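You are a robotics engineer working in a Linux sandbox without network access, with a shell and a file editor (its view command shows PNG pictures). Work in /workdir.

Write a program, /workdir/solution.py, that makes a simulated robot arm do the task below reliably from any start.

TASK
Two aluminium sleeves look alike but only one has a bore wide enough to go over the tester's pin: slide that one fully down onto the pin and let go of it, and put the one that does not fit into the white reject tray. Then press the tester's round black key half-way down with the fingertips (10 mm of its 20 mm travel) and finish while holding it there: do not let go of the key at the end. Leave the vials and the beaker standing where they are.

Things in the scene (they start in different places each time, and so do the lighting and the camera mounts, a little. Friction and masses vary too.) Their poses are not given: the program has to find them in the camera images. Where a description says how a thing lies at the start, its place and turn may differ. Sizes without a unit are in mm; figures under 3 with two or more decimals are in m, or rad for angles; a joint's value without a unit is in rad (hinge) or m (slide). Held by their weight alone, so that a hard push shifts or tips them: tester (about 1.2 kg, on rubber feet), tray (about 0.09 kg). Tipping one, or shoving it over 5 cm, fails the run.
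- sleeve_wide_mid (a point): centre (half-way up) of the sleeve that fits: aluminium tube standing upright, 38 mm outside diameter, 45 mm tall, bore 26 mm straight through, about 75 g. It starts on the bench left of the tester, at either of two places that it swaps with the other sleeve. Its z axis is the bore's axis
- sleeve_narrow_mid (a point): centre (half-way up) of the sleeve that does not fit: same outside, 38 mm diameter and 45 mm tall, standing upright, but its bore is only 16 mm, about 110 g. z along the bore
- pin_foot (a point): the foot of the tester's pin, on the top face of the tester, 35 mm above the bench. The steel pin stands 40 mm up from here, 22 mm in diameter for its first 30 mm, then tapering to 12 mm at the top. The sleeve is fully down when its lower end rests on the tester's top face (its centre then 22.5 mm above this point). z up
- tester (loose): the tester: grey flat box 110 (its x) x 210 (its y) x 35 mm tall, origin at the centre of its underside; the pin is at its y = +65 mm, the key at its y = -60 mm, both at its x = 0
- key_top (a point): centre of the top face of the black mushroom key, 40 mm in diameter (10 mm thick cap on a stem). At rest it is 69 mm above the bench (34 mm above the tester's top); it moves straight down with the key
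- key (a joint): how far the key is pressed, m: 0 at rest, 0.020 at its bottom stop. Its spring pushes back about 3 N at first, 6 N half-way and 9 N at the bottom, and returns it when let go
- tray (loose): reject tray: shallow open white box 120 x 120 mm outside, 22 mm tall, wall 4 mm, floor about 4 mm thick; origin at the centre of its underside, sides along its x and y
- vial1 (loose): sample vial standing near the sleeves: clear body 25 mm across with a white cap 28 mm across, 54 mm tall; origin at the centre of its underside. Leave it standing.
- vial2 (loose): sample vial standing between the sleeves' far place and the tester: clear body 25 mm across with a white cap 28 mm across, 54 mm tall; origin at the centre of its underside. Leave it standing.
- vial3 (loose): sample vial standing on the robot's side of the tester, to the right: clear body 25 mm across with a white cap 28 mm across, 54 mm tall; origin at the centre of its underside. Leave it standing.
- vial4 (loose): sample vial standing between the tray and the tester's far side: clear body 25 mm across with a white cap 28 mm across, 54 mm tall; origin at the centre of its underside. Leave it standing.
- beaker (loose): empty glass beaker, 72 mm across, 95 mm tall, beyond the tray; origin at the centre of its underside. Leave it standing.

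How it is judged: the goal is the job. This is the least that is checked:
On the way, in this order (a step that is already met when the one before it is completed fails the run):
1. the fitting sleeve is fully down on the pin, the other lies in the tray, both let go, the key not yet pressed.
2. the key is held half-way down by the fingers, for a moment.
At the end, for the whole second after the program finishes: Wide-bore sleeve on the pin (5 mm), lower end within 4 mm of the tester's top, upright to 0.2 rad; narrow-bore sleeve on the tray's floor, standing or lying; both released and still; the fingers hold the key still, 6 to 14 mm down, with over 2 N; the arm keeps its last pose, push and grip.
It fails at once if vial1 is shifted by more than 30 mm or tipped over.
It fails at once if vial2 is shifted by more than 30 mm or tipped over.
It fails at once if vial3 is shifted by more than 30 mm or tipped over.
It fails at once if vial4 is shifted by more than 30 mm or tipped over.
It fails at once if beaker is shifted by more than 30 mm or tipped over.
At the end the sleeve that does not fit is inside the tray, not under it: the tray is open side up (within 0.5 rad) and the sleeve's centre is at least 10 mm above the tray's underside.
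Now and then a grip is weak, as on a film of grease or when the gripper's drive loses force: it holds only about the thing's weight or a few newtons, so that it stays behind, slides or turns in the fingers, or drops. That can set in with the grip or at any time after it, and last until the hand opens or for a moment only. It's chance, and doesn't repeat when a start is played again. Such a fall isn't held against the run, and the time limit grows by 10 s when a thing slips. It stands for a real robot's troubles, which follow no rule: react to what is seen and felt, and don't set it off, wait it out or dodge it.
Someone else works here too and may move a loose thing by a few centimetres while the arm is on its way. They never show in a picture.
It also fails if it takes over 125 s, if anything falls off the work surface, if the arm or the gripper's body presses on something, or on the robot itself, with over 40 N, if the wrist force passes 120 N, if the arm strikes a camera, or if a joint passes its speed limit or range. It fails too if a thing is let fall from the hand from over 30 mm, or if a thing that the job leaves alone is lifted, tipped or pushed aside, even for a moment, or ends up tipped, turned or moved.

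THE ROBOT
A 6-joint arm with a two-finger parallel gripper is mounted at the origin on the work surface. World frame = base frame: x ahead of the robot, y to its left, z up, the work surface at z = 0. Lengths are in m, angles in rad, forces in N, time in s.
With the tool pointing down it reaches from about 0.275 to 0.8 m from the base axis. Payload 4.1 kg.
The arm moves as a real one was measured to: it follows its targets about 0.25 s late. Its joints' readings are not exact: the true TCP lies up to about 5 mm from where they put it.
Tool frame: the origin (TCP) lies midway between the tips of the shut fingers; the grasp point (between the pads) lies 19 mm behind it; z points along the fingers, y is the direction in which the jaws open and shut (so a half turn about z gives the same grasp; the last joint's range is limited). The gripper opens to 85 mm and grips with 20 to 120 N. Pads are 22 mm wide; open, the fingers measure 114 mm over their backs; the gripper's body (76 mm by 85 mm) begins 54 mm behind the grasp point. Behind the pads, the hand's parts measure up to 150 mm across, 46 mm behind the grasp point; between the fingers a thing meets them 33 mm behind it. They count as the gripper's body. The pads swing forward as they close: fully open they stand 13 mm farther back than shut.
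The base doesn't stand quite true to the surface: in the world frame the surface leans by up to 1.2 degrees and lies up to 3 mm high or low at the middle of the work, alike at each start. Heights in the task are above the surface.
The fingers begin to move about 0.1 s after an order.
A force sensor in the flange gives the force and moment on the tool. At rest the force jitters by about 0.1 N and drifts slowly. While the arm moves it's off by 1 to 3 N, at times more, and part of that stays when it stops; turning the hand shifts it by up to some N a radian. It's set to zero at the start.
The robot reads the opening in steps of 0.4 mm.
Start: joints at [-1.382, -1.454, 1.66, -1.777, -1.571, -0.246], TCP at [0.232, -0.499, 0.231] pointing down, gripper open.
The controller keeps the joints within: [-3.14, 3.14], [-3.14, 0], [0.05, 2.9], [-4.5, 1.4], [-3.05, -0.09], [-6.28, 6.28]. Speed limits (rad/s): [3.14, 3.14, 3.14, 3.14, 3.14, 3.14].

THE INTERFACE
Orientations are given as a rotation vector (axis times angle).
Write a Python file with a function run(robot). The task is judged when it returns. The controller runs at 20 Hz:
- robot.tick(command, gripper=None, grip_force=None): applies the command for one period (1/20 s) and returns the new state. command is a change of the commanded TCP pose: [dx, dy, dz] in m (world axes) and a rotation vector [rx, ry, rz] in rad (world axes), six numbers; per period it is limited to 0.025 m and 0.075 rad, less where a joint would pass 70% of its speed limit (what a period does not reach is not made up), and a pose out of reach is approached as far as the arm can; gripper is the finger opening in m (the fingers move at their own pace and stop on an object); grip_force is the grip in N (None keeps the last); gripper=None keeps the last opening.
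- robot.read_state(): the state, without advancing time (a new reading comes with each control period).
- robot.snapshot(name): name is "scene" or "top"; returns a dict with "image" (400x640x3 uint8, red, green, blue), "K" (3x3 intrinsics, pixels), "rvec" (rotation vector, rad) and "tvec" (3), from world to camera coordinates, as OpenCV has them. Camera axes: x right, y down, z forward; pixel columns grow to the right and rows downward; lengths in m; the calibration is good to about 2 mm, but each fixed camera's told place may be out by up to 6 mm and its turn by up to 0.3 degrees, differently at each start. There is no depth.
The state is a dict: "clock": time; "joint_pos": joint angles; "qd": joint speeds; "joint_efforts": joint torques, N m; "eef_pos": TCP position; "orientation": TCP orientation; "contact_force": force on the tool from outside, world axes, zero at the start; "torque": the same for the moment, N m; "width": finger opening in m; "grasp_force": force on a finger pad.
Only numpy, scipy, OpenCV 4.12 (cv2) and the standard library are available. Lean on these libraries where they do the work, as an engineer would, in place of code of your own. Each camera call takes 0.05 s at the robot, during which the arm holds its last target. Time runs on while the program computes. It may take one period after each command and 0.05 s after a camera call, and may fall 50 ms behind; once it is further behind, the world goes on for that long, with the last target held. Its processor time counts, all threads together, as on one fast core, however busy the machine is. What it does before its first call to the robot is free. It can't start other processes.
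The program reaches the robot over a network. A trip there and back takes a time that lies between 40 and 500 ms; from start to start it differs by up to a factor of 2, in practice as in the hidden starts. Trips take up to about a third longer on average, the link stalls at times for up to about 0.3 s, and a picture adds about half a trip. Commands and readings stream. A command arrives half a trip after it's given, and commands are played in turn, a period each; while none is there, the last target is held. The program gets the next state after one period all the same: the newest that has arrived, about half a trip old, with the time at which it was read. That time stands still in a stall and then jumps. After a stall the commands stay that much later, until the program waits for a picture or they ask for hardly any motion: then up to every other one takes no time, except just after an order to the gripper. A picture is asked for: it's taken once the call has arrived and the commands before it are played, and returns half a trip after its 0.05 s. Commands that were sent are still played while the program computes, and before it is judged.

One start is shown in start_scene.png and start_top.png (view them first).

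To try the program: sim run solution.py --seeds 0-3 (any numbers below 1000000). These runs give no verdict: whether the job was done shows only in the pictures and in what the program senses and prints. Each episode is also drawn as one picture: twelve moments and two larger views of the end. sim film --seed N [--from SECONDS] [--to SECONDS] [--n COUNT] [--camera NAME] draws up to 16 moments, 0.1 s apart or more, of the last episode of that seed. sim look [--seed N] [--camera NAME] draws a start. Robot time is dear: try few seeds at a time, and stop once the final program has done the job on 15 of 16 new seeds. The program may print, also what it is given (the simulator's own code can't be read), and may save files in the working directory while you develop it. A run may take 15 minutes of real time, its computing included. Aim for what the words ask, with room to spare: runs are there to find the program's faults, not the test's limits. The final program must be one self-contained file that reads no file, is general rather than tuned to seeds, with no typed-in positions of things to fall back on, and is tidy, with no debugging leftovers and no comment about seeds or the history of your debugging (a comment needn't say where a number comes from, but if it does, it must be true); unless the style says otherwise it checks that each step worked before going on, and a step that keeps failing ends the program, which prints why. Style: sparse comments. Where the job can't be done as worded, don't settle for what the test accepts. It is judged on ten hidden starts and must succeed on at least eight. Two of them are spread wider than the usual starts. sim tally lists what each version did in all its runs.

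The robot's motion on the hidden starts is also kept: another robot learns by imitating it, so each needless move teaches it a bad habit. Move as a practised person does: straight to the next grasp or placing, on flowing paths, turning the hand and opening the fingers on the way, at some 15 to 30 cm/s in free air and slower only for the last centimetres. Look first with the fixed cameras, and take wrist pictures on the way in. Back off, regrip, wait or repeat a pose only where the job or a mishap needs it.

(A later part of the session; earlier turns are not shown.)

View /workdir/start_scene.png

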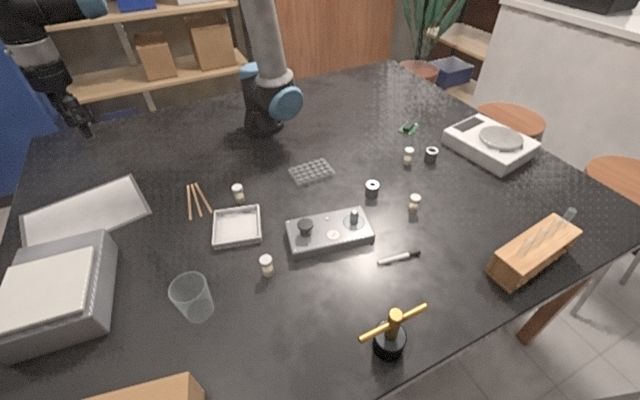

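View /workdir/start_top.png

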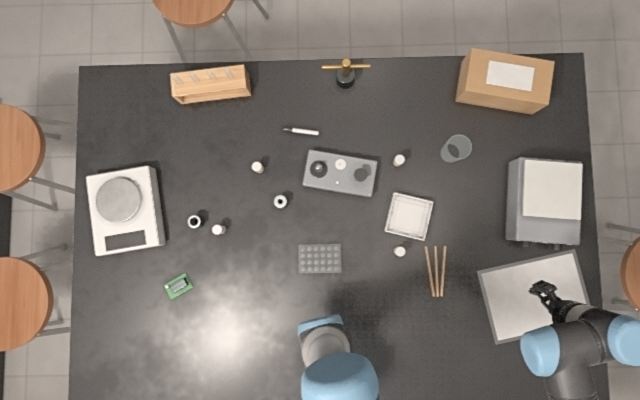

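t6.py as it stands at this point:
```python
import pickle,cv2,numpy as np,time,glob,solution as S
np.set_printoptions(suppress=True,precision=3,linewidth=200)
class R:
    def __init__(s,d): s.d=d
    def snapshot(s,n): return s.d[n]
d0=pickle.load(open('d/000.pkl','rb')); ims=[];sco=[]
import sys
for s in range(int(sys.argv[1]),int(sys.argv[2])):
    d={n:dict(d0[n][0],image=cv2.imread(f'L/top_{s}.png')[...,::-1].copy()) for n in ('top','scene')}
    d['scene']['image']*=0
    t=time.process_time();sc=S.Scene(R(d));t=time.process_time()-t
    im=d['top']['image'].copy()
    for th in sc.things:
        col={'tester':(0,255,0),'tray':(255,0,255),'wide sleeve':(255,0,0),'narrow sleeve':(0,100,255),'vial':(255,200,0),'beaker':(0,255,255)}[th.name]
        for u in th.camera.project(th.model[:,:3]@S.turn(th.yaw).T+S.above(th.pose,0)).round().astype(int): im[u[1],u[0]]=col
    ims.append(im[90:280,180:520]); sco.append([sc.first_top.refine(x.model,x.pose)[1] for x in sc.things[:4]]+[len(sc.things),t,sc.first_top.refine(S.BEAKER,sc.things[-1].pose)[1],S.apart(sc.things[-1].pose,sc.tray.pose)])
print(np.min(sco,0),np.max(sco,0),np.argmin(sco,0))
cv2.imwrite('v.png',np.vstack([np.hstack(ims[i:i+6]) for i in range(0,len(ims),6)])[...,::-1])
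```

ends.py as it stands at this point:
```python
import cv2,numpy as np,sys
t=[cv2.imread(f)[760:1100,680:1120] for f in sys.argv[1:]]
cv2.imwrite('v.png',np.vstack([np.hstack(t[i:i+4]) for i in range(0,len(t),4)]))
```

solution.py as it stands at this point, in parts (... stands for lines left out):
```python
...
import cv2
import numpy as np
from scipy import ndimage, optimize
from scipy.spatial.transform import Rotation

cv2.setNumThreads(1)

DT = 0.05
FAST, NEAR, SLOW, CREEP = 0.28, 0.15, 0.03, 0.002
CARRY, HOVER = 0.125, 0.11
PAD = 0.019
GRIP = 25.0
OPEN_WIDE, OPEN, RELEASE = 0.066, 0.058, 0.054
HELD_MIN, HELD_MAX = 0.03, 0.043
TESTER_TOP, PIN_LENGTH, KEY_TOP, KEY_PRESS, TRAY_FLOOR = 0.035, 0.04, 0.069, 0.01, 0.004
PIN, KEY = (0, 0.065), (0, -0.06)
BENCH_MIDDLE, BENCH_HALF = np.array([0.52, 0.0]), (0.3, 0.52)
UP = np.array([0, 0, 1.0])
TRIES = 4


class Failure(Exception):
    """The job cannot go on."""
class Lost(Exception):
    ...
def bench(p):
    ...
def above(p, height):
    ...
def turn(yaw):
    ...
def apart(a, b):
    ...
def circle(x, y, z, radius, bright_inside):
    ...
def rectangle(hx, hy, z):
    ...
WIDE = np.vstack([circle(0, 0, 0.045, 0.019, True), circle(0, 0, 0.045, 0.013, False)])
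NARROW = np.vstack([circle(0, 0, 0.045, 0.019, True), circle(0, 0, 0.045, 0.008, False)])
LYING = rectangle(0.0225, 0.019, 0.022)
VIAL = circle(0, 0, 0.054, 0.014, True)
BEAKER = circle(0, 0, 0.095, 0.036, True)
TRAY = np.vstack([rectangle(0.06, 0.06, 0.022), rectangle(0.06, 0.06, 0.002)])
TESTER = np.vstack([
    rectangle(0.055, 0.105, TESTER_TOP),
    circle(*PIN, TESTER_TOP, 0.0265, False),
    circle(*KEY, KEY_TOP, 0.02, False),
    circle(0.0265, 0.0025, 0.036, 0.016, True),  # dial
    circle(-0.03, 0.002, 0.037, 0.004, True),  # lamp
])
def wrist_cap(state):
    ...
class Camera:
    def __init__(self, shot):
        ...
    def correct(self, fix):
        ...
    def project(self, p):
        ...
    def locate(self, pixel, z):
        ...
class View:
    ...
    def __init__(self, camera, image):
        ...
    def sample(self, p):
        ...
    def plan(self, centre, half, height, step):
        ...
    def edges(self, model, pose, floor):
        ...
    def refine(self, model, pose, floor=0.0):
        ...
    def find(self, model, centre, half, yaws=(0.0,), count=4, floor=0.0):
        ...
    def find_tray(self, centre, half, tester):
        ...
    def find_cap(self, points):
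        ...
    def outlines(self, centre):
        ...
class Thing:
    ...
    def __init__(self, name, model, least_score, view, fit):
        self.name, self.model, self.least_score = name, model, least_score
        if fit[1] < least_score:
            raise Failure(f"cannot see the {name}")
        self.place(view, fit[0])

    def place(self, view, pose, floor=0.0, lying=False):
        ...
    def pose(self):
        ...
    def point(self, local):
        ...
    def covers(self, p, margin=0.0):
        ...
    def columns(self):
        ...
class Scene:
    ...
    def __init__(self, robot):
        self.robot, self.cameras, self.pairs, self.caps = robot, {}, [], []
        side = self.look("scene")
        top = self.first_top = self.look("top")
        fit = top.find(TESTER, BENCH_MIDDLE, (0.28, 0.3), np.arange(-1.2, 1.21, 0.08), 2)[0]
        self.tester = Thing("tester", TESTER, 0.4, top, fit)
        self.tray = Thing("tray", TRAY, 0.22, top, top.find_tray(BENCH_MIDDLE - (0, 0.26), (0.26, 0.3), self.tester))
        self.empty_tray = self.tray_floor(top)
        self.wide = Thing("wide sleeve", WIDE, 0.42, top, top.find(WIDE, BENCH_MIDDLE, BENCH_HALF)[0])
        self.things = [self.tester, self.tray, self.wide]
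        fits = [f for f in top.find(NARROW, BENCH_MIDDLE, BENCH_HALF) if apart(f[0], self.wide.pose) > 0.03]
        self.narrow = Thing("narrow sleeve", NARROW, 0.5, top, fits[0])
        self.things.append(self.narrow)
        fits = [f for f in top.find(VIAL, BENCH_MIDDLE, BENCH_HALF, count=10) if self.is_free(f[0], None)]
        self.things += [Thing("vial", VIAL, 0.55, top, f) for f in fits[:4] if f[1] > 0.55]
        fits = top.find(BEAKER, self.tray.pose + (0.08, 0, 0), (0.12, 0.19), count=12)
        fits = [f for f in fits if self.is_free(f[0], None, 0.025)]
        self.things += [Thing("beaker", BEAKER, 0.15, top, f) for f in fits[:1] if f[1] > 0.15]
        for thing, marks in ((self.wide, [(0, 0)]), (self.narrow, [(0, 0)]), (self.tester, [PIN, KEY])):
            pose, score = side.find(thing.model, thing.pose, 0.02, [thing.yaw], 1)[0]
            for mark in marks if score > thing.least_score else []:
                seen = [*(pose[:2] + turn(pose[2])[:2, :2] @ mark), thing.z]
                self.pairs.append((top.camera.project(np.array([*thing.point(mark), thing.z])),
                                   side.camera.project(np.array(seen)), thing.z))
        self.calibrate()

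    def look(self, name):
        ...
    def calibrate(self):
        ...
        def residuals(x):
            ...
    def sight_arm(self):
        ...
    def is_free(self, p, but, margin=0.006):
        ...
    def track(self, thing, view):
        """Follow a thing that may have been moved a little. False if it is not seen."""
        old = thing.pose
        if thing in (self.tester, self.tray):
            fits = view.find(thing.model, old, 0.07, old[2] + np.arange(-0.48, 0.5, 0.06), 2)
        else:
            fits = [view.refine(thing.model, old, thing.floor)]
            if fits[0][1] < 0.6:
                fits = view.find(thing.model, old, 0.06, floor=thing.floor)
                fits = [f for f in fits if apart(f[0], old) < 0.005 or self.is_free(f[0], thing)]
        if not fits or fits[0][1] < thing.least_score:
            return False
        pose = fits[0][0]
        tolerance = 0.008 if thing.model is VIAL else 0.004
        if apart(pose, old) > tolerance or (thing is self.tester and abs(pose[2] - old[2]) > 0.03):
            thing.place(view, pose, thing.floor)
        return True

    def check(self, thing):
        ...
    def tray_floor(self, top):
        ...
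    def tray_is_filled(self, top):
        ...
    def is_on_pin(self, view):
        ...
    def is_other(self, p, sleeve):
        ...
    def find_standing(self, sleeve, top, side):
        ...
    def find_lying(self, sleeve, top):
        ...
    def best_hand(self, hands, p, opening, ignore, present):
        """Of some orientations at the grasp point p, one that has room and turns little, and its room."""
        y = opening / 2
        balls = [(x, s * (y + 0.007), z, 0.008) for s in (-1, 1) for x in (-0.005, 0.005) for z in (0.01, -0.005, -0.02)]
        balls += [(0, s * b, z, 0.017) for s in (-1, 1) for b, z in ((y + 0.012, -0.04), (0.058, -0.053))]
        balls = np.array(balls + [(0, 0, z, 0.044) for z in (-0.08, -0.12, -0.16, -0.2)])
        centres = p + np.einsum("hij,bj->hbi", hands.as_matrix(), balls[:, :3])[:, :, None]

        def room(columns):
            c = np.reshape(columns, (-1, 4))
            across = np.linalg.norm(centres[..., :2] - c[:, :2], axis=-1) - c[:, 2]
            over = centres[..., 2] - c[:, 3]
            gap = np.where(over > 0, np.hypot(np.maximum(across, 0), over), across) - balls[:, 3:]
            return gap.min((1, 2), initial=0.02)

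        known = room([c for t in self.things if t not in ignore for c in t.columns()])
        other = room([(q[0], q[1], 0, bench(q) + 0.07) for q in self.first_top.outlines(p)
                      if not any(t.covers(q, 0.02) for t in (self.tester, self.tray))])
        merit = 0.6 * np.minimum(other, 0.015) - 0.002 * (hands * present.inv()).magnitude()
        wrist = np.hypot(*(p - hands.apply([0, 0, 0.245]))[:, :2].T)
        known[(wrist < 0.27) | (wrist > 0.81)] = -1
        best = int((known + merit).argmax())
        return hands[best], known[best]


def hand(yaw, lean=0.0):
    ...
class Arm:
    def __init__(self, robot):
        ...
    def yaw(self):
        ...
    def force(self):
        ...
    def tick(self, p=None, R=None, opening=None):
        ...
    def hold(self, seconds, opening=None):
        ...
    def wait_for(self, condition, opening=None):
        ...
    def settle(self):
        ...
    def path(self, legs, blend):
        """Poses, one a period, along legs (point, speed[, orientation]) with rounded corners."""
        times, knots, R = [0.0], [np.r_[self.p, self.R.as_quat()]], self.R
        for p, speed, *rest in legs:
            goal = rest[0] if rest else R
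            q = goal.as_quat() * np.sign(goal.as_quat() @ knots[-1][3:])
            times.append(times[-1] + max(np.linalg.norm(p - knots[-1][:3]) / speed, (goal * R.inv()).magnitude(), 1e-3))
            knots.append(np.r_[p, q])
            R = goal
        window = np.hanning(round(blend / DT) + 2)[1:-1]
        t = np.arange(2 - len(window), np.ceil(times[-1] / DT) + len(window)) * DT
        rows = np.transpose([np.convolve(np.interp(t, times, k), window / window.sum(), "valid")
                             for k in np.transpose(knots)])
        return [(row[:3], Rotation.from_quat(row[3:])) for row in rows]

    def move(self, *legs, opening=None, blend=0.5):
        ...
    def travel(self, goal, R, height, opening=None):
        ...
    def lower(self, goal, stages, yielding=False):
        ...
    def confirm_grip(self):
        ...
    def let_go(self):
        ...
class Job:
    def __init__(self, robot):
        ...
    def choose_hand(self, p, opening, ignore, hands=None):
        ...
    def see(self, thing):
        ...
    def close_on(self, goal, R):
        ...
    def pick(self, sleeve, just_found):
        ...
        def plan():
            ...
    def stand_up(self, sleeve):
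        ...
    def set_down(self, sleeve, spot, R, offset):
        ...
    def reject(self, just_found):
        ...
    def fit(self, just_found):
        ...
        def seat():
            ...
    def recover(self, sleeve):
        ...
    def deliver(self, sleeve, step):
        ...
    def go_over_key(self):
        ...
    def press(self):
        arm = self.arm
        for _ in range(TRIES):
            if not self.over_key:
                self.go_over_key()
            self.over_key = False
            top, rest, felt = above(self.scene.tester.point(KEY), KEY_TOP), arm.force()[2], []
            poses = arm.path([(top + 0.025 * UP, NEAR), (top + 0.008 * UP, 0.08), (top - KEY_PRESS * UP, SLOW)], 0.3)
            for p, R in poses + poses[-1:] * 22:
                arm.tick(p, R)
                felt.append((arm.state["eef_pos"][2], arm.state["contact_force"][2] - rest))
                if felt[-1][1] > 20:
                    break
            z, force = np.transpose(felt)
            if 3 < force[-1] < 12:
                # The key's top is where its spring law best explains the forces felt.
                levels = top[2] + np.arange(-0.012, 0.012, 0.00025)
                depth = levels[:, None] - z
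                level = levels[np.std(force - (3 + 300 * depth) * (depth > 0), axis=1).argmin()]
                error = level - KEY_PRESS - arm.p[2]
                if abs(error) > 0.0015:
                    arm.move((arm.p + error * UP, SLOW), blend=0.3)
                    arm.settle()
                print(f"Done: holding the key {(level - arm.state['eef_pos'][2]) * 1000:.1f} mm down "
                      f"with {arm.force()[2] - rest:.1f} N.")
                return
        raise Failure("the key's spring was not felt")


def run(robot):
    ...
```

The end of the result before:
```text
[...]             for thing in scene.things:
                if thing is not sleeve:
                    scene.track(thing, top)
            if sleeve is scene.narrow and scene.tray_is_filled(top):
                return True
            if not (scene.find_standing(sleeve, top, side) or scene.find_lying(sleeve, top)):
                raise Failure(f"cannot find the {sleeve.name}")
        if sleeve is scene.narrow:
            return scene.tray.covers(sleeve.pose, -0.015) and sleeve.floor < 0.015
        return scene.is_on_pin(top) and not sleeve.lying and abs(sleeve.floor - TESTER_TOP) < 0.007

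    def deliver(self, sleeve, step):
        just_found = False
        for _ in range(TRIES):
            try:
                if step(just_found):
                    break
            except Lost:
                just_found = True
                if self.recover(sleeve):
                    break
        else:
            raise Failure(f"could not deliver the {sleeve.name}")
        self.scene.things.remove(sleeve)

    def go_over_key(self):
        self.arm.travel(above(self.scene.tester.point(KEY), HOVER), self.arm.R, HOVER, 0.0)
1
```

```bash
cd /workdir; python3 - <<'E'
s=open('solution.py').read()
def rep(a,b):
    global s
    assert s.count(a)==1,a
    s=s.replace(a,b)
rep("(wrist < 0.27) | (wrist > 0.81)","(wrist < 0.26) | (wrist > 0.86)")
rep("(0.3, 0.52)","(0.3, 0.56)")
rep("if self.is_free(f[0], None, 0.025)]","if self.is_free(f[0], None, 0.025) and apart(f[0], self.tray.pose) > 0.11]")
rep('''        y = opening / 2
        balls = [(x, s * (y + 0.007), z, 0.008) for s in (-1, 1) for x in (-0.005, 0.005) for z in (0.01, -0.005, -0.02)]
''','''        y = opening / 2
        # Fingers, knuckles and body as balls (x, y, z, radius) about the grasp point.
        balls = [(x, s * (y + 0.007), z, 0.008)
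                 for s in (-1, 1) for x in (-0.005, 0.005) for z in (0.01, -0.005, -0.02)]
''')
rep('''            times.append(times[-1] + max(np.linalg.norm(p - knots[-1][:3]) / speed, (goal * R.inv()).magnitude(), 1e-3))
''','''            turning = (goal * R.inv()).magnitude() / TURN_RATE
            times.append(times[-1] + max(np.linalg.norm(p - knots[-1][:3]) / speed, turning, 1e-3))
''')
rep("CARRY, HOVER = 0.125, 0.11\nPAD = 0.019","TURN_RATE = 1.0\nCARRY, HOVER = 0.125, 0.11  # TCP heights with and without a sleeve\nPAD = 0.019  # grasp point behind the TCP\nGIVE = 0.0006  # of the arm under the key's spring")
rep("(top - KEY_PRESS * UP, SLOW)], 0.3)","(pressed, SLOW)], 0.3)")
rep("            poses = arm.path([(top","            pressed = top - (KEY_PRESS + GIVE) * UP\n            poses = arm.path([(top")
rep("error = level - KEY_PRESS - arm.p[2]","error = level - KEY_PRESS - GIVE - arm.p[2]")
open('solution.py','w').write(s)
E
python3 t6.py 100 160; python3 t6.py 160 220; sim run solution.py --seeds 2000-2007 | tee o1.txt | grep -v drawn; python3 ends.py $(awk '/drawn/{print $NF}' o1.txt)
```

View /workdir/v.png

```text
[0.701 0.278 0.951 0.935 9.    0.258 0.157 0.117] [0.948 0.822 0.999 0.999 9.    0.391 0.691 0.263] [ 8 41 57 25  0 12 52 28]
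[0.779 0.304 0.931 0.983 8.    0.264 0.039 0.114] [0.944 0.773 0.999 0.999 9.    0.291 0.734 0.624] [48 29 52 42 13 44 13 39]
seed 2000: ran (35.82 s, 0.23 s of it while the program computed)
  peaks (forces smoothed over 0.04 s; joint_speed as a share of its limit): {'wrist_N': 25.49, 'joint_speed': 0.24}; upsets: ['sleeve_wide was moved 18 mm at 4.6 s']
  printed:
    Done: holding the key 9.7 mm down with 6.3 N.
seed 2001: ran (42.93 s, 0.24 s of it while the program computed)
  peaks (forces smoothed over 0.04 s; joint_speed as a share of its limit): {'wrist_N': 25.51, 'joint_speed': 0.24}
  printed:
    Lost the narrow sleeve; looking for it.
    Done: holding the key 10.2 mm down with 5.5 N.
seed 2002: ran (33.82 s, 0.25 s of it while the program computed)
  peaks (forces smoothed over 0.04 s; joint_speed as a share of its limit): {'wrist_N': 19.46, 'joint_speed': 0.33}
  printed:
    Done: holding the key 9.9 mm down with 7.1 N.
seed 2003: ran (35.53 s, 0.23 s of it while the program computed)
  peaks (forces smoothed over 0.04 s; joint_speed as a share of its limit): {'wrist_N': 16.81, 'joint_speed': 0.23}
  printed:
    Weak grip; gripping again.
    Done: holding the key 10.8 mm down with 6.3 N.
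seed 2004: ran (31.72 s, 0.23 s of it while the program computed)
  peaks (forces smoothed over 0.04 s; joint_speed as a share of its limit): {'wrist_N': 14.16, 'joint_speed': 0.23}; upsets: ['sleeve_wide was moved 35 mm at 4.0 s']
  printed:
    Done: holding the key 10.3 mm down with 5.5 N.
seed 2005: ran (33.93 s, 0.16 s of it while the program computed)
  peaks (forces smoothed over 0.04 s; joint_speed as a share of its limit): {'wrist_N': 23.17, 'joint_speed': 0.24}; upsets: ['sleeve_wide was moved 27 mm at 4.6 s']
  printed:
    Done: holding the key 10.6 mm down with 5.8 N.
seed 2006: ran (34.47 s, 0.13 s of it while the program computed)
  peaks (forces smoothed over 0.04 s; joint_speed as a share of its limit): {'wrist_N': 23.77, 'joint_speed': 0.27}; upsets: ['sleeve_wide was moved 24 mm at 5.1 s']
  printed:
    Done: holding the key 10.5 mm down with 6.0 N.
seed 2007: ran (34.43 s, 0.24 s of it while the program computed)
  peaks (forces smoothed over 0.04 s; joint_speed as a share of its limit): {'wrist_N': 21.32, 'joint_speed': 0.27}; upsets: ['sleeve_wide was moved 34 mm at 4.6 s']
  printed:
    Done: holding the key 9.7 mm down with 6.1 N.
8 run
```

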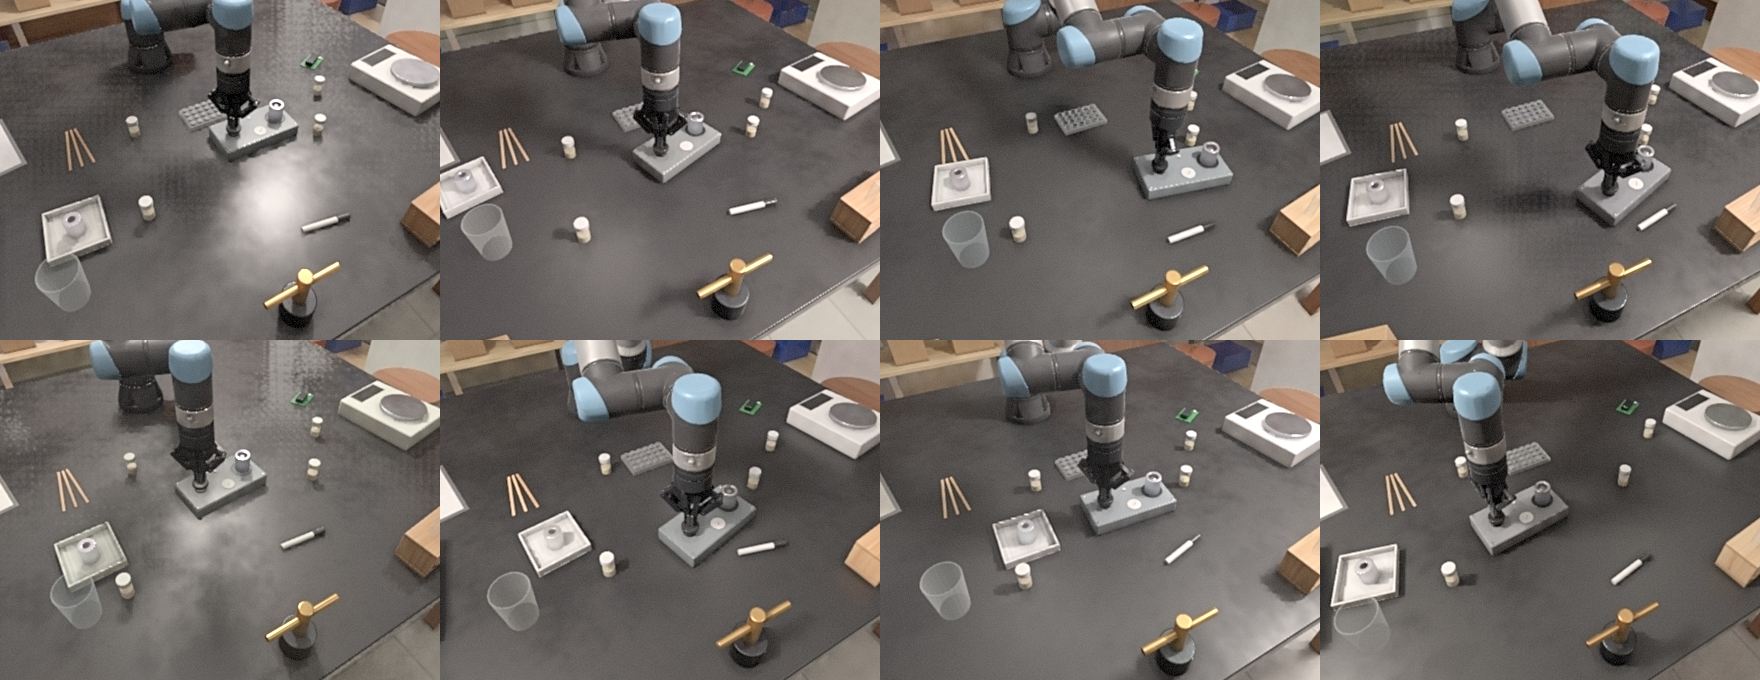

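```bash
cd /workdir; sim film --seed 2001 --from 7 --to 17 --n 12; sim run solution.py --seeds 2008-2015 | tee o2.txt | grep -v drawn; python3 ends.py $(awk '/drawn/{print $NF}' o2.txt); sim tally; ls pics | grep part
```

View /workdir/v.png

```text
picture: /workdir/pics/part_1_2001.png
seed 2008: ran (36.04 s, 0.23 s of it while the program computed)
  peaks (forces smoothed over 0.04 s; joint_speed as a share of its limit): {'wrist_N': 21.49, 'joint_speed': 0.3}
  printed:
    Done: holding the key 9.4 mm down with 5.9 N.
seed 2009: ran (34.03 s, 0.23 s of it while the program computed)
  peaks (forces smoothed over 0.04 s; joint_speed as a share of its limit): {'wrist_N': 27.38, 'joint_speed': 0.23}; upsets: ['sleeve_wide was moved 31 mm at 4.0 s']
  printed:
    Done: holding the key 9.6 mm down with 5.8 N.
seed 2010: ran (24.7 s, 0.23 s of it while the program computed)
  peaks (forces smoothed over 0.04 s; joint_speed as a share of its limit): {'wrist_N': 13.55, 'joint_speed': 0.22}
  printed:
    Stopped: cannot see the tester.
seed 2011: ran (36.58 s, 0.23 s of it while the program computed)
  peaks (forces smoothed over 0.04 s; joint_speed as a share of its limit): {'wrist_N': 18.15, 'joint_speed': 0.23}; upsets: ['sleeve_wide was moved 30 mm at 5.1 s']
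  printed:
    Done: holding the key 9.8 mm down with 6.3 N.
seed 2012: ran (36.78 s, 0.23 s of it while the program computed)
  peaks (forces smoothed over 0.04 s; joint_speed as a share of its limit): {'wrist_N': 27.33, 'joint_speed': 0.27}
  printed:
    Done: holding the key 9.0 mm down with 5.0 N.
seed 2013: ran (32.04 s, 0.23 s of it while the program computed)
  peaks (forces smoothed over 0.04 s; joint_speed as a share of its limit): {'wrist_N': 20.24, 'joint_speed': 0.26}; upsets: ['sleeve_wide was moved 24 mm at 4.6 s']
  printed:
    Done: holding the key 10.4 mm down with 5.6 N.
seed 2014: ran (35.68 s, 0.23 s of it while the program computed)
  peaks (forces smoothed over 0.04 s; joint_speed as a share of its limit): {'wrist_N': 23.57, 'joint_speed': 0.29}; upsets: ['sleeve_wide was moved 28 mm at 5.0 s']
  printed:
    Done: holding the key 10.9 mm down with 6.1 N.
seed 2015: ran (34.47 s, 0.23 s of it while the program computed)
  peaks (forces smoothed over 0.04 s; joint_speed as a share of its limit): {'wrist_N': 18.72, 'joint_speed': 0.29}; upsets: ['sleeve_wide was moved 31 mm at 6.3 s']
  printed:
    Done: holding the key 8.9 mm down with 6.0 N.
8 run
version 1, grab.py: 2 runs, on seeds 0-1; peak wrist force 0 N, highest fall 0 mm, largest shift of a thing to be left alone 0 mm
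version 2, ex.py: 2 runs, on seeds 2-3; peak wrist force 99 N, highest fall 0 mm, largest shift of a thing to be left alone 16 mm
version 3, dev.py: 4 runs, on seeds 3-6; peak wrist force 44 N, highest fall 0 mm, largest shift of a thing to be left alone 0 mm
version 4, drop.py: 4 runs, on seeds 10-13; peak wrist force 10 N, highest fall 83 mm, largest shift of a thing to be left alone 2 mm
version 5, t_topple.py: 3 runs, on seeds 14-16; peak wrist force 75 N, highest fall 31 mm, largest shift of a thing to be left alone 0 mm
version 6, t_faults.py: 4 runs, on seeds 17-20; peak wrist force 87 N, highest fall 82 mm, largest shift of a thing to be left alone 0 mm
version 7, solution.py: 8 runs, on seeds 1000-1007; peak wrist force 52 N, highest fall 0 mm, largest shift of a thing to be left alone 0 mm
version 8, dev.py: 1 runs, on seeds 1001; peak wrist force 21 N, highest fall 0 mm, largest shift of a thing to be left alone 0 mm
version 9, solution.py as it stands: 16 runs, on seeds 2000-2015; peak wrist force 27 N, highest fall 0 mm, largest shift of a thing to be left alone 0 mm
part_0_14.png
part_1_2001.png
```

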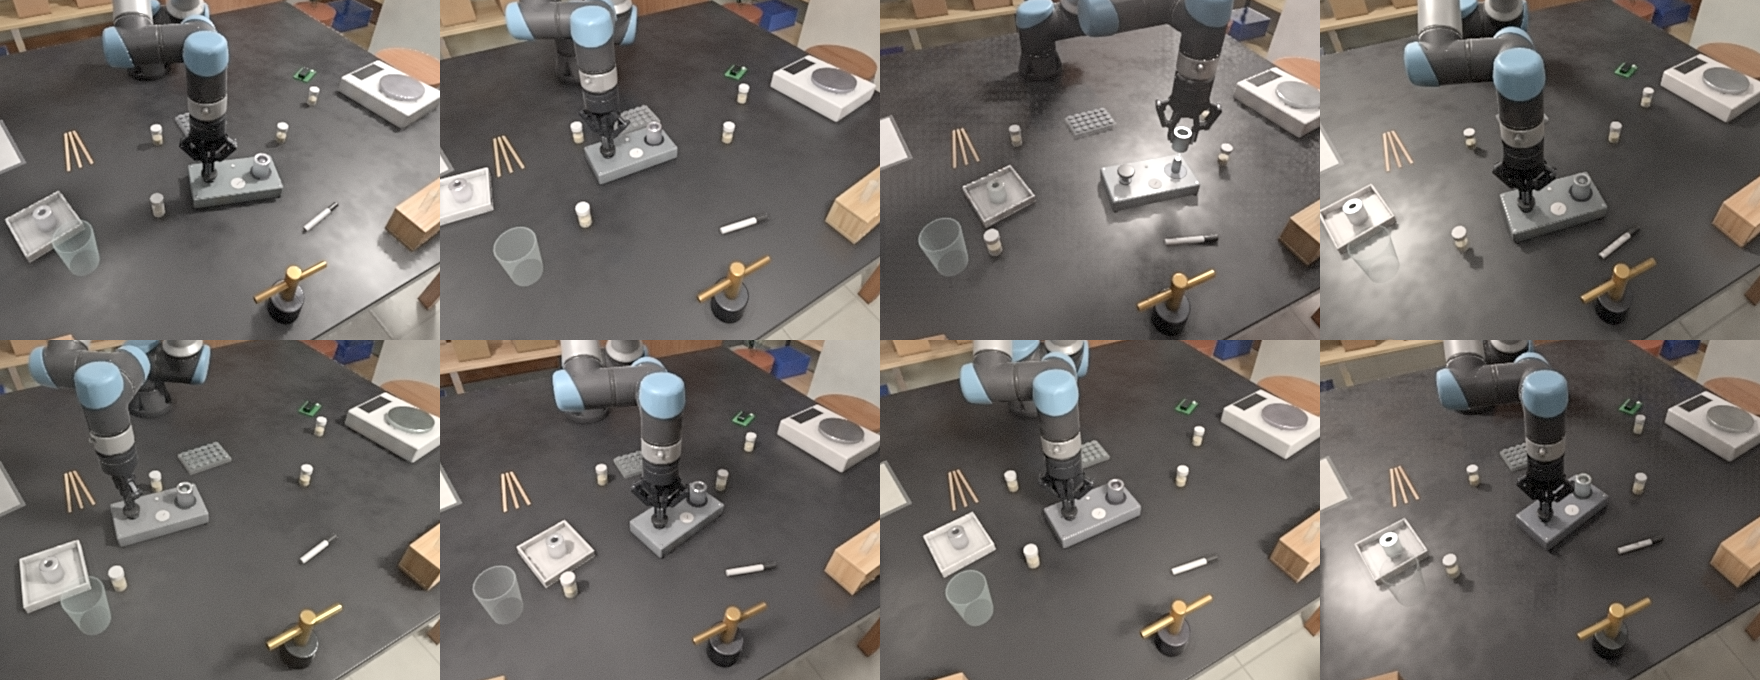

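```bash
cd /workdir; cat solution.py devtail.py > dev.py; sim run dev.py --seeds 2010 | grep -v drawn; cat > t8.py <<'E'
import pickle,cv2,numpy as np,glob,solution as S
np.set_printoptions(suppress=True,precision=4,linewidth=200)
class R:
    def __init__(s,d): s.d=d
    def snapshot(s,n): return s.d[n]
f=sorted(glob.glob('r/*.pkl'))[-1]
log,sh=pickle.load(open(f,'rb')); sc=S.Scene(R({h['name']:h for h in sh[:2]})); print(len(sc.pairs)); t=[]
for h in sh:
    v=S.View(sc.cameras[h['name']],h['image']); T=sc.tester.pose
    print(h['name'],[(p-T,round(float(s),2)) for p,s in v.find(S.TESTER,T,.07,T[2]+np.arange(-.48,.5,.06),2)],v.refine(S.TESTER,T)[0]-T)
    t.append(cv2.resize(cv2.getRectSubPix(v.rgb,(120,90),tuple(v.camera.project(S.above(T,.04)))),None,fx=4,fy=4,interpolation=cv2.INTER_CUBIC))
cv2.imwrite('v.png',np.hstack([t[0],t[1],t[-2],t[-1]])[...,::-1])
E
python3 t8.py
```

View /workdir/v.png

View /workdir/pics/part_1_2001.png

```text
seed 2010: ran (25.91 s, 0.28 s of it while the program computed)
  peaks (forces smoothed over 0.04 s; joint_speed as a share of its limit): {'wrist_N': 13.39, 'joint_speed': 0.22}
  printed:
    Weak grip; gripping again.
    Stopped: cannot see the tester.
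    log r/016.pkl
1 run
2
scene [(array([-0.0024,  0.003 ,  0.0002]), 0.32), (array([ 0.0002,  0.0209, -0.0015]), 0.24)] [-0.0024  0.003   0.0002]
top [(array([-0.    ,  0.    ,  0.0002]), 0.94), (array([-0.0047, -0.0264,  0.0029]), 0.29)] [-0.      0.      0.0002]
scene [(array([-0.0025,  0.0029,  0.0009]), 0.32), (array([-0.    ,  0.0214,  0.    ]), 0.24)] [-0.0025  0.0029  0.0009]
top [(array([ 0.0001, -0.    , -0.0015]), 0.94), (array([-0.0047, -0.0266,  0.0022]), 0.3)] [ 0.0001 -0.     -0.0015]
scene [(array([-0.0023,  0.0029, -0.0009]), 0.33), (array([ 0.0073,  0.0645, -0.005 ]), 0.23)] [-0.0023  0.0029 -0.0009]
top [(array([-0.0001,  0.0001,  0.0007]), 0.94), (array([-0.0046, -0.0251,  0.002 ]), 0.29)] [-0.0001  0.0001  0.0007]
scene [(array([-0.0021,  0.0027,  0.0062]), 0.37), (array([ 0.0072,  0.0645, -0.0177]), 0.21)] [-0.0021  0.0027  0.0062]
top [(array([ 0.0004, -0.0002,  0.0003]), 0.95), (array([-0.004 , -0.0264,  0.0021]), 0.28)] [ 0.0004 -0.0002  0.0003]
scene [(array([-0.0025,  0.0028,  0.0013]), 0.29), (array([ 0.007 ,  0.0644, -0.0061]), 0.2)] [-0.0025  0.0028  0.0013]
top [(array([-0.    ,  0.0005,  0.0012]), 0.37), (array([-0.0049, -0.0286,  0.0045]), 0.25)] [-0.      0.0005  0.0012]
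```

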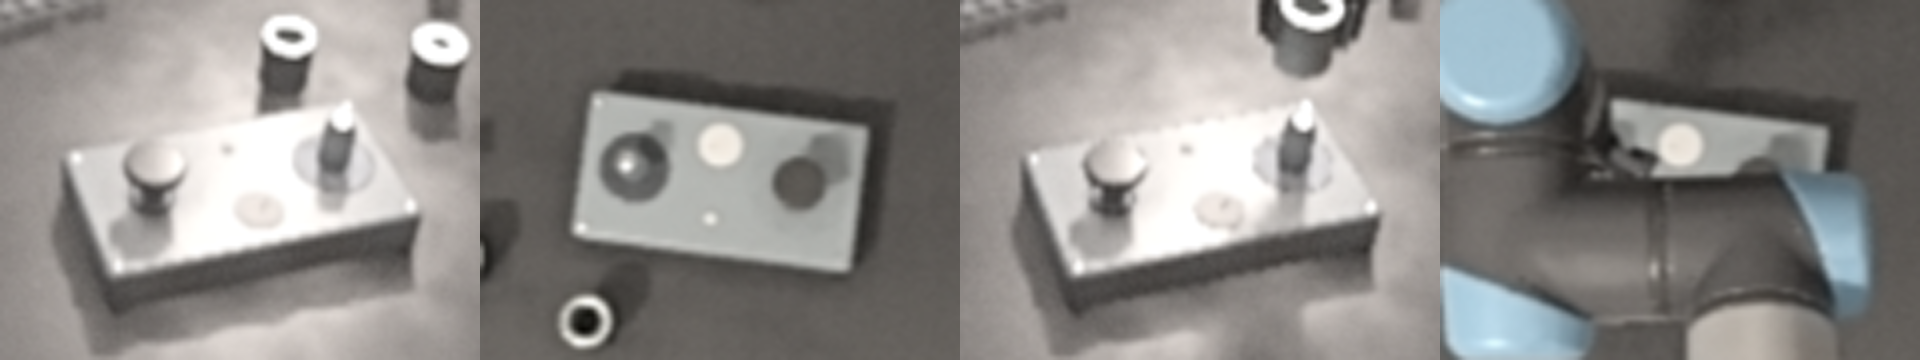

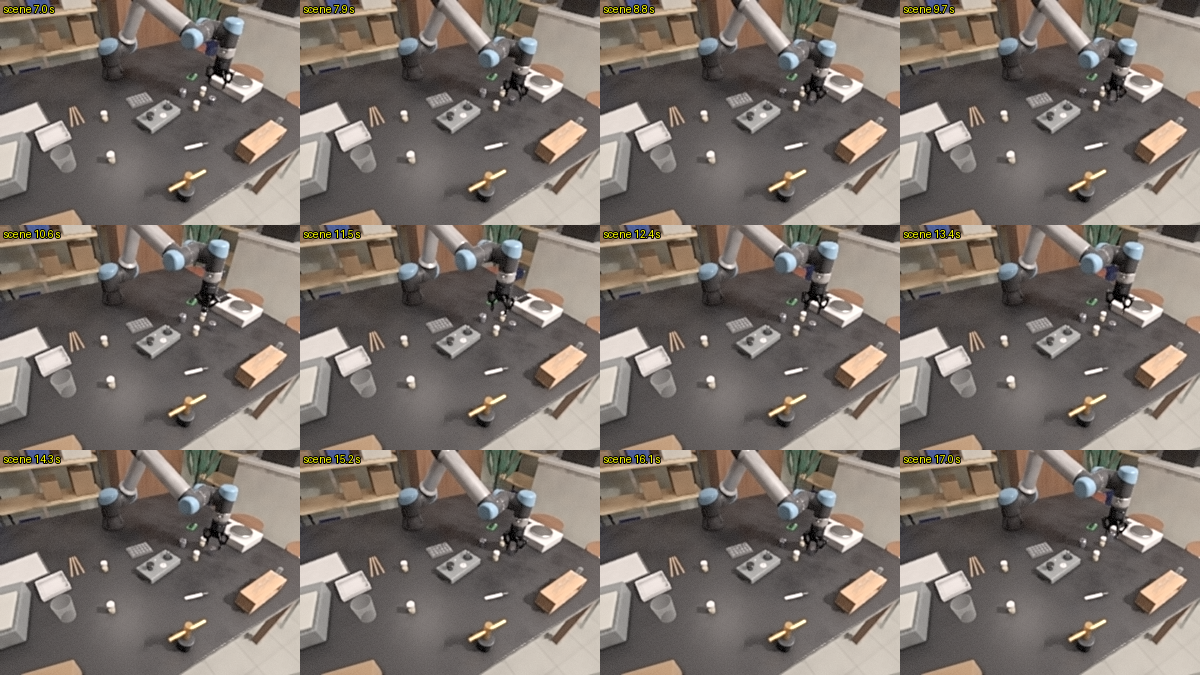

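```bash
cd /workdir; python3 - <<'E'
s=open('solution.py').read()
def rep(a,b):
    global s
    assert s.count(a)==1,a
    s=s.replace(a,b)
rep("        self.name, self.model, self.least_score = name, model, least_score\n","        self.name, self.model = name, model\n        self.least_score = self.least_side_score = least_score\n")
rep('''        for thing, marks in ((self.wide, [(0, 0)]), (self.narrow, [(0, 0)]), (self.tester, [PIN, KEY])):
            pose, score = side.find(thing.model, thing.pose, 0.02, [thing.yaw], 1)[0]
            for mark in marks if score > thing.least_score else []:
''','''        landmarks = (self.wide, [(0, 0)]), (self.narrow, [(0, 0)]), (self.tester, [PIN, KEY]), (self.tray, [])
        for thing, marks in landmarks:
            pose, score = side.find(thing.model, thing.pose, 0.014, [thing.yaw], 2)[0]
            if score < 0.5 * thing.least_score:
                continue
            # Glare weakens the side view, so later looks are judged against this one.
            thing.least_side_score = min(thing.least_score, 0.8 * score)
            for mark in marks:
''')
rep('''        if not fits or fits[0][1] < thing.least_score:
            return False
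        pose = fits[0][0]
        tolerance = 0.008 if thing.model is VIAL else 0.004
        if apart(pose, old) > tolerance or (thing is self.tester and abs(pose[2] - old[2]) > 0.03):
            thing.place(view, pose, thing.floor)
''','''        if not fits:
            return False
        pose, score = fits[0]
        tolerance = 0.008 if thing.model is VIAL else 0.004
        moved = apart(pose, old) > tolerance or (thing is self.tester and abs(pose[2] - old[2]) > 0.03)
        needed = thing.least_side_score if view.camera is self.cameras["scene"] else thing.least_score
        if score < needed * (1.0 if moved else 0.6):
            return False
        if moved:
            thing.place(view, pose, thing.floor)
''')
open('solution.py','w').write(s)
E
cat > t9.py <<'E'
import pickle,numpy as np,glob,solution as S
np.set_printoptions(suppress=True,precision=1,linewidth=200)
class R:
    def __init__(s,d): s.d=d
    def snapshot(s,n): return s.d[n]
for f in sorted(glob.glob('r/*.pkl')):
    log,sh=pickle.load(open(f,'rb')); sc=S.Scene(R({h['name']:h for h in sh[:2]})); v=S.View(sc.cameras['scene'],sh[0]['image'])
    print(f,len(sc.pairs),[(round(float(t.least_side_score),2),round(S.apart(v.refine(t.model,t.pose)[0],t.pose)*1e3,1).item()) for t in sc.things[:4]])
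E
python3 t9.py; for s in 2010 135 145; do sim run solution.py --seeds $s; done | tee o3.txt | grep -v drawn;  python3 ends.py $(awk '/drawn/{print $NF}' o3.txt)
```

View /workdir/v.png

```text
r/000.pkl 4 [(0.4, 0.3), (0.22, 1.0), (0.42, 1.3), (0.5, 0.7)]
r/001.pkl 4 [(0.4, 0.7), (0.22, 2.4), (0.42, 0.6), (0.5, 0.6)]
r/002.pkl 4 [(0.4, 0.1), (0.22, 0.8), (0.42, 1.7), (0.5, 1.5)]
r/003.pkl 4 [(0.4, 0.4), (0.22, 2.2), (0.42, 1.1), (0.48, 2.6)]
r/004.pkl 4 [(0.4, 0.2), (0.22, 1.4), (0.42, 1.4), (0.5, 1.1)]
r/005.pkl 4 [(0.22, 0.2), (0.22, 2.6), (0.42, 3.8), (0.5, 0.3)]
r/006.pkl 4 [(0.4, 0.1), (0.22, 0.3), (0.42, 0.3), (0.5, 0.8)]
r/007.pkl 4 [(0.4, 0.5), (0.22, 1.1), (0.42, 0.6), (0.5, 0.6)]
r/008.pkl 4 [(0.4, 0.3), (0.22, 4.5), (0.42, 1.0), (0.5, 0.3)]
r/009.pkl 4 [(0.4, 0.1), (0.22, 2.6), (0.42, 0.7), (0.5, 0.3)]
r/010.pkl 4 [(0.4, 0.5), (0.22, 4.2), (0.42, 0.1), (0.5, 0.7)]
r/011.pkl 4 [(0.4, 0.2), (0.22, 4.2), (0.42, 0.4), (0.5, 0.3)]
r/012.pkl 4 [(0.39, 0.2), (0.22, 0.7), (0.42, 0.2), (0.5, 0.1)]
r/013.pkl 4 [(0.4, 0.6), (0.22, 2.2), (0.42, 0.5), (0.5, 0.4)]
r/014.pkl 4 [(0.4, 0.3), (0.22, 1.9), (0.42, 2.0), (0.5, 1.6)]
r/015.pkl 4 [(0.4, 0.5), (0.22, 1.0), (0.42, 0.9), (0.5, 0.5)]
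r/016.pkl 4 [(0.24, 0.9), (0.22, 2.2), (0.41, 3.8), (0.41, 2.0)]
seed 2010: ran (32.03 s, 0.24 s of it while the program computed)
  peaks (forces smoothed over 0.04 s; joint_speed as a share of its limit): {'wrist_N': 15.09, 'joint_speed': 0.22}
  printed:
    Done: holding the key 9.7 mm down with 7.5 N.
1 run
seed 135: ran (35.02 s, 0.23 s of it while the program computed)
  peaks (forces smoothed over 0.04 s; joint_speed as a share of its limit): {'wrist_N': 22.98, 'joint_speed': 0.24}
  printed:
    Done: holding the key 9.3 mm down with 6.1 N.
1 run
seed 145: ran (34.4 s, 0.38 s of it while the program computed)
  peaks (forces smoothed over 0.04 s; joint_speed as a share of its limit): {'wrist_N': 17.91, 'joint_speed': 0.28}
  printed:
    Done: holding the key 10.0 mm down with 4.5 N.
1 run
```

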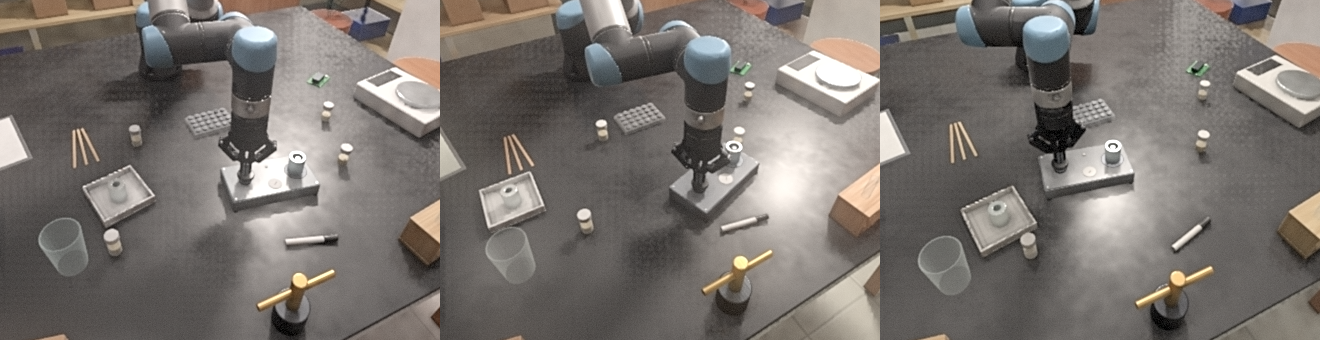

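```bash
cd /workdir; (sim run solution.py --seeds 3000-3007; sim run solution.py --seeds 3008-3015) | tee o4.txt | grep -v -e drawn -e printed; python3 ends.py $(awk '/drawn/{print $NF}' o4.txt); sim tally | tail -2; awk 'length>120' solution.py; grep -n "print\|^import\|^from" solution.py
```

View /workdir/v.png

```text
seed 3000: ran (33.22 s, 0.23 s of it while the program computed)
  peaks (forces smoothed over 0.04 s; joint_speed as a share of its limit): {'wrist_N': 19.79, 'joint_speed': 0.21}; upsets: ['sleeve_wide was moved 17 mm at 4.0 s']
    Weak grip; gripping again.
    Done: holding the key 10.3 mm down with 5.2 N.
seed 3001: ran (33.31 s, 0.27 s of it while the program computed)
  peaks (forces smoothed over 0.04 s; joint_speed as a share of its limit): {'wrist_N': 24.56, 'joint_speed': 0.24}
    Done: holding the key 9.7 mm down with 5.1 N.
seed 3002: ran (33.73 s, 0.33 s of it while the program computed)
  peaks (forces smoothed over 0.04 s; joint_speed as a share of its limit): {'wrist_N': 17.58, 'joint_speed': 0.27}
    Done: holding the key 8.9 mm down with 5.1 N.
seed 3003: ran (33.33 s, 0.23 s of it while the program computed)
  peaks (forces smoothed over 0.04 s; joint_speed as a share of its limit): {'wrist_N': 15.48, 'joint_speed': 0.25}
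    Done: holding the key 10.2 mm down with 5.7 N.
seed 3004: ran (32.41 s, 0.24 s of it while the program computed)
  peaks (forces smoothed over 0.04 s; joint_speed as a share of its limit): {'wrist_N': 42.49, 'joint_speed': 0.27}
    Done: holding the key 10.4 mm down with 4.9 N.
seed 3005: ran (34.78 s, 0.24 s of it while the program computed)
  peaks (forces smoothed over 0.04 s; joint_speed as a share of its limit): {'wrist_N': 21.47, 'joint_speed': 0.33}; upsets: ['sleeve_wide was moved 35 mm at 5.0 s']
    Done: holding the key 10.4 mm down with 6.6 N.
seed 3006: ran (39.03 s, 0.23 s of it while the program computed)
  peaks (forces smoothed over 0.04 s; joint_speed as a share of its limit): {'wrist_N': 17.04, 'joint_speed': 0.25}; upsets: ['sleeve_wide was moved 27 mm at 5.5 s']
    Weak grip; gripping again.
    Done: holding the key 10.2 mm down with 6.8 N.
seed 3007: ran (32.91 s, 0.22 s of it while the program computed)
  peaks (forces smoothed over 0.04 s; joint_speed as a share of its limit): {'wrist_N': 18.56, 'joint_speed': 0.23}; upsets: ['sleeve_wide was moved 22 mm at 4.4 s']
    Done: holding the key 9.8 mm down with 6.0 N.
8 run
seed 3008: ran (34.48 s, 0.25 s of it while the program computed)
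  peaks (forces smoothed over 0.04 s; joint_speed as a share of its limit): {'wrist_N': 15.33, 'joint_speed': 0.22}; upsets: ['sleeve_wide was moved 26 mm at 4.8 s']
    Done: holding the key 9.0 mm down with 5.6 N.
seed 3009: ran (32.71 s, 0.24 s of it while the program computed)
  peaks (forces smoothed over 0.04 s; joint_speed as a share of its limit): {'wrist_N': 15.2, 'joint_speed': 0.27}; upsets: ['sleeve_wide was moved 21 mm at 5.0 s']
    Done: holding the key 10.0 mm down with 6.3 N.
seed 3010: ran (35.48 s, 0.24 s of it while the program computed)
  peaks (forces smoothed over 0.04 s; joint_speed as a share of its limit): {'wrist_N': 20.6, 'joint_speed': 0.24}; upsets: ['sleeve_wide was moved 18 mm at 4.9 s']
    Done: holding the key 9.4 mm down with 5.0 N.
seed 3011: ran (32.91 s, 0.25 s of it while the program computed)
  peaks (forces smoothed over 0.04 s; joint_speed as a share of its limit): {'wrist_N': 17.7, 'joint_speed': 0.29}; upsets: ['sleeve_wide was moved 27 mm at 4.5 s']
    Done: holding the key 9.7 mm down with 6.1 N.
seed 3012: ran (35.72 s, 0.23 s of it while the program computed)
  peaks (forces smoothed over 0.04 s; joint_speed as a share of its limit): {'wrist_N': 20.72, 'joint_speed': 0.25}
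    Done: holding the key 9.3 mm down with 5.6 N.
seed 3013: ran (32.88 s, 0.24 s of it while the program computed)
  peaks (forces smoothed over 0.04 s; joint_speed as a share of its limit): {'wrist_N': 17.61, 'joint_speed': 0.27}
    Done: holding the key 10.2 mm down with 6.3 N.
seed 3014: ran (34.23 s, 0.24 s of it while the program computed)
  peaks (forces smoothed over 0.04 s; joint_speed as a share of its limit): {'wrist_N': 18.19, 'joint_speed': 0.24}; upsets: ['sleeve_wide was moved 22 mm at 4.9 s']
    Done: holding the key 10.1 mm down with 5.5 N.
seed 3015: ran (32.27 s, 0.25 s of it while the program computed)
  peaks (forces smoothed over 0.04 s; joint_speed as a share of its limit): {'wrist_N': 16.61, 'joint_speed': 0.23}; upsets: ['sleeve_wide was moved 17 mm at 4.4 s']
    Done: holding the key 10.1 mm down with 4.9 N.
8 run
version 10, dev.py: 1 runs, on seeds 2010; peak wrist force 13 N, highest fall 0 mm, largest shift of a thing to be left alone 0 mm
version 11, solution.py as it stands: 19 runs, on seeds 135,145,2010,3000-3015; peak wrist force 42 N, highest fall 0 mm, largest shift of a thing to be left alone 0 mm
2:import cv2
3:import numpy as np
4:from scipy import ndimage, optimize
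5:from scipy.spatial.transform import Rotation
548:            print("Weak grip; gripping again.")
662:            print("The sleeve missed the pin; putting it down to grip it afresh.")
678:        print(f"Lost the {sleeve.name}; looking for it.")
743:                print(f"Done: holding the key {(level - arm.state['eef_pos'][2]) * 1000:.1f} mm down "
756:        print(f"Stopped: {reason}.")
```

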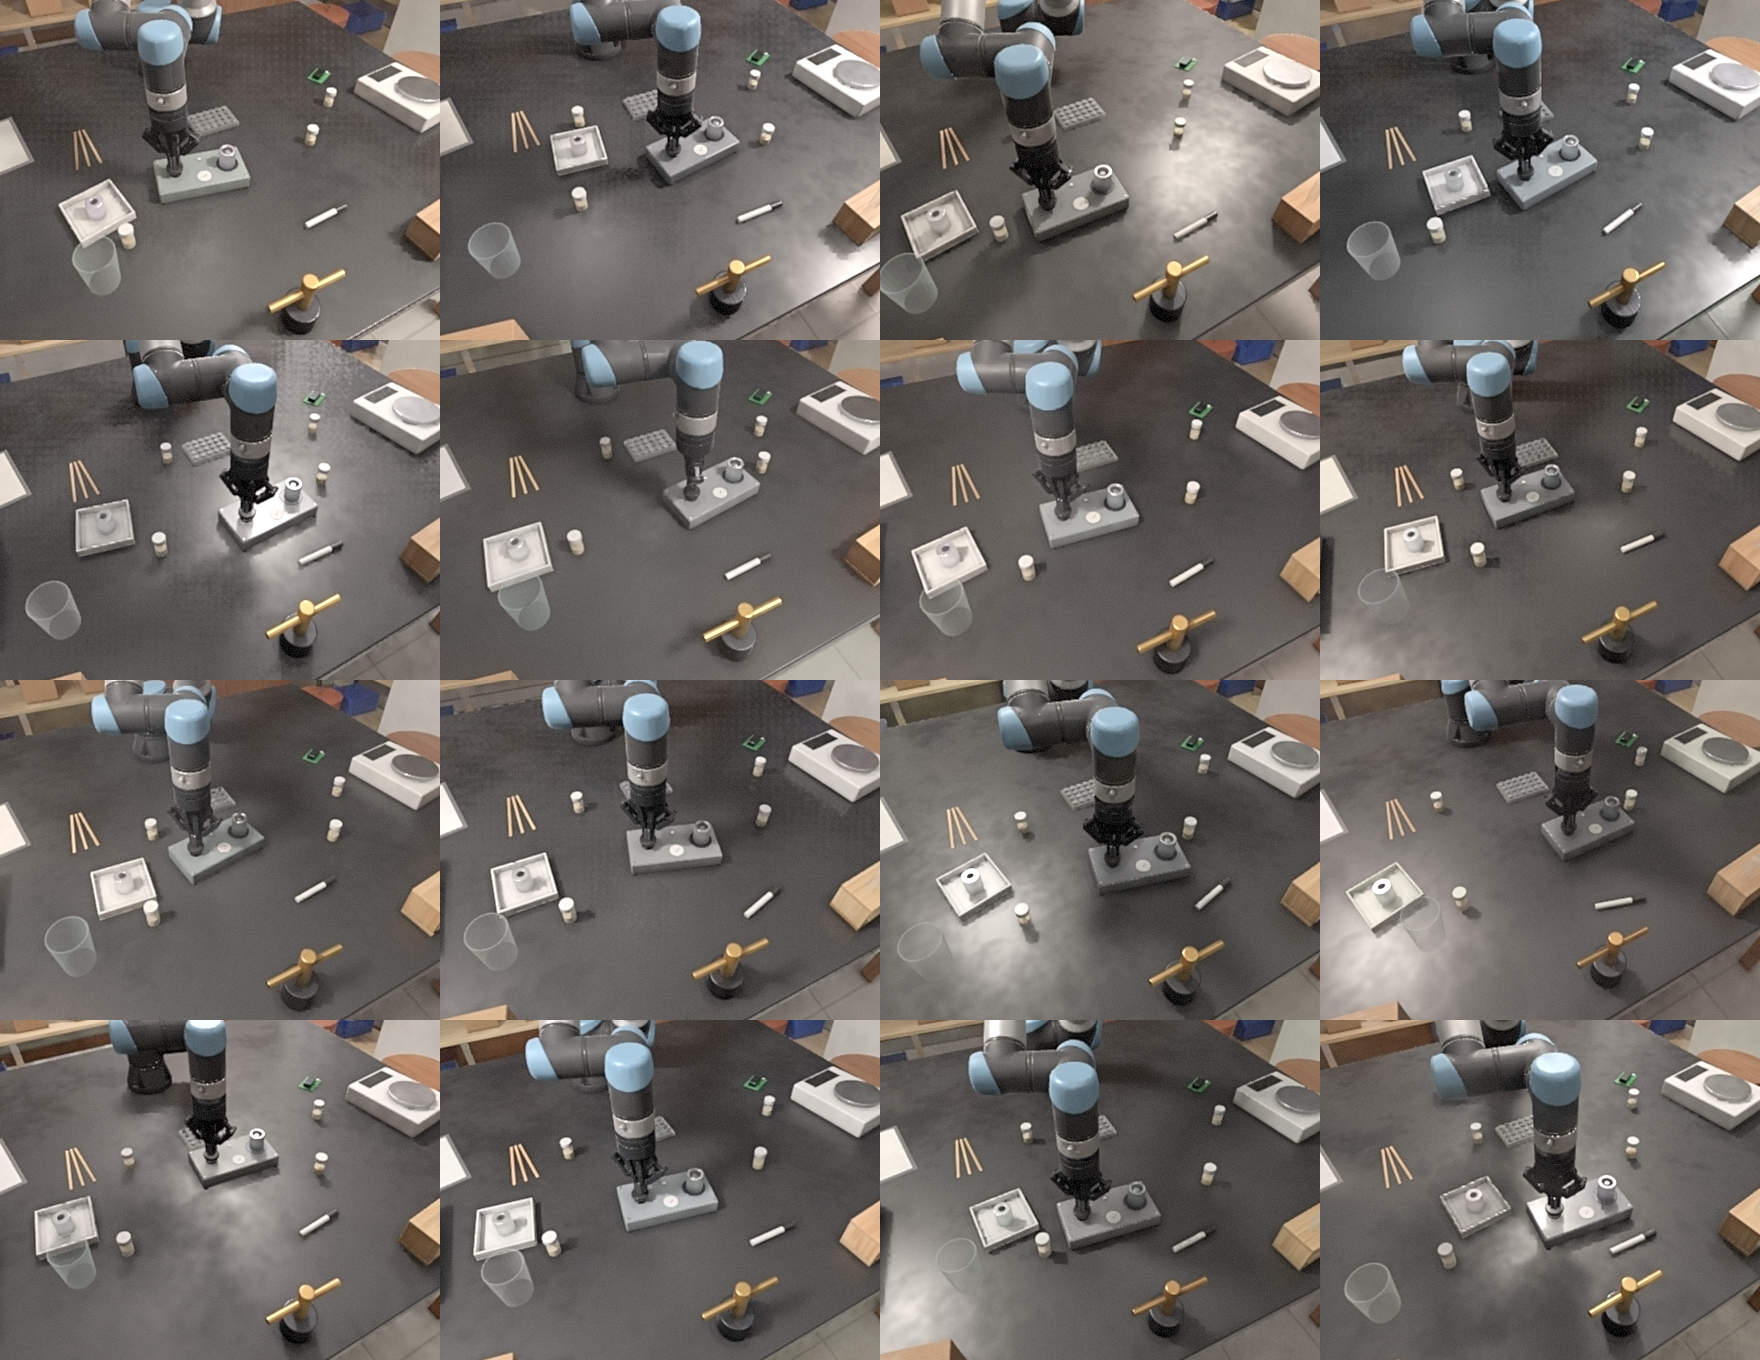

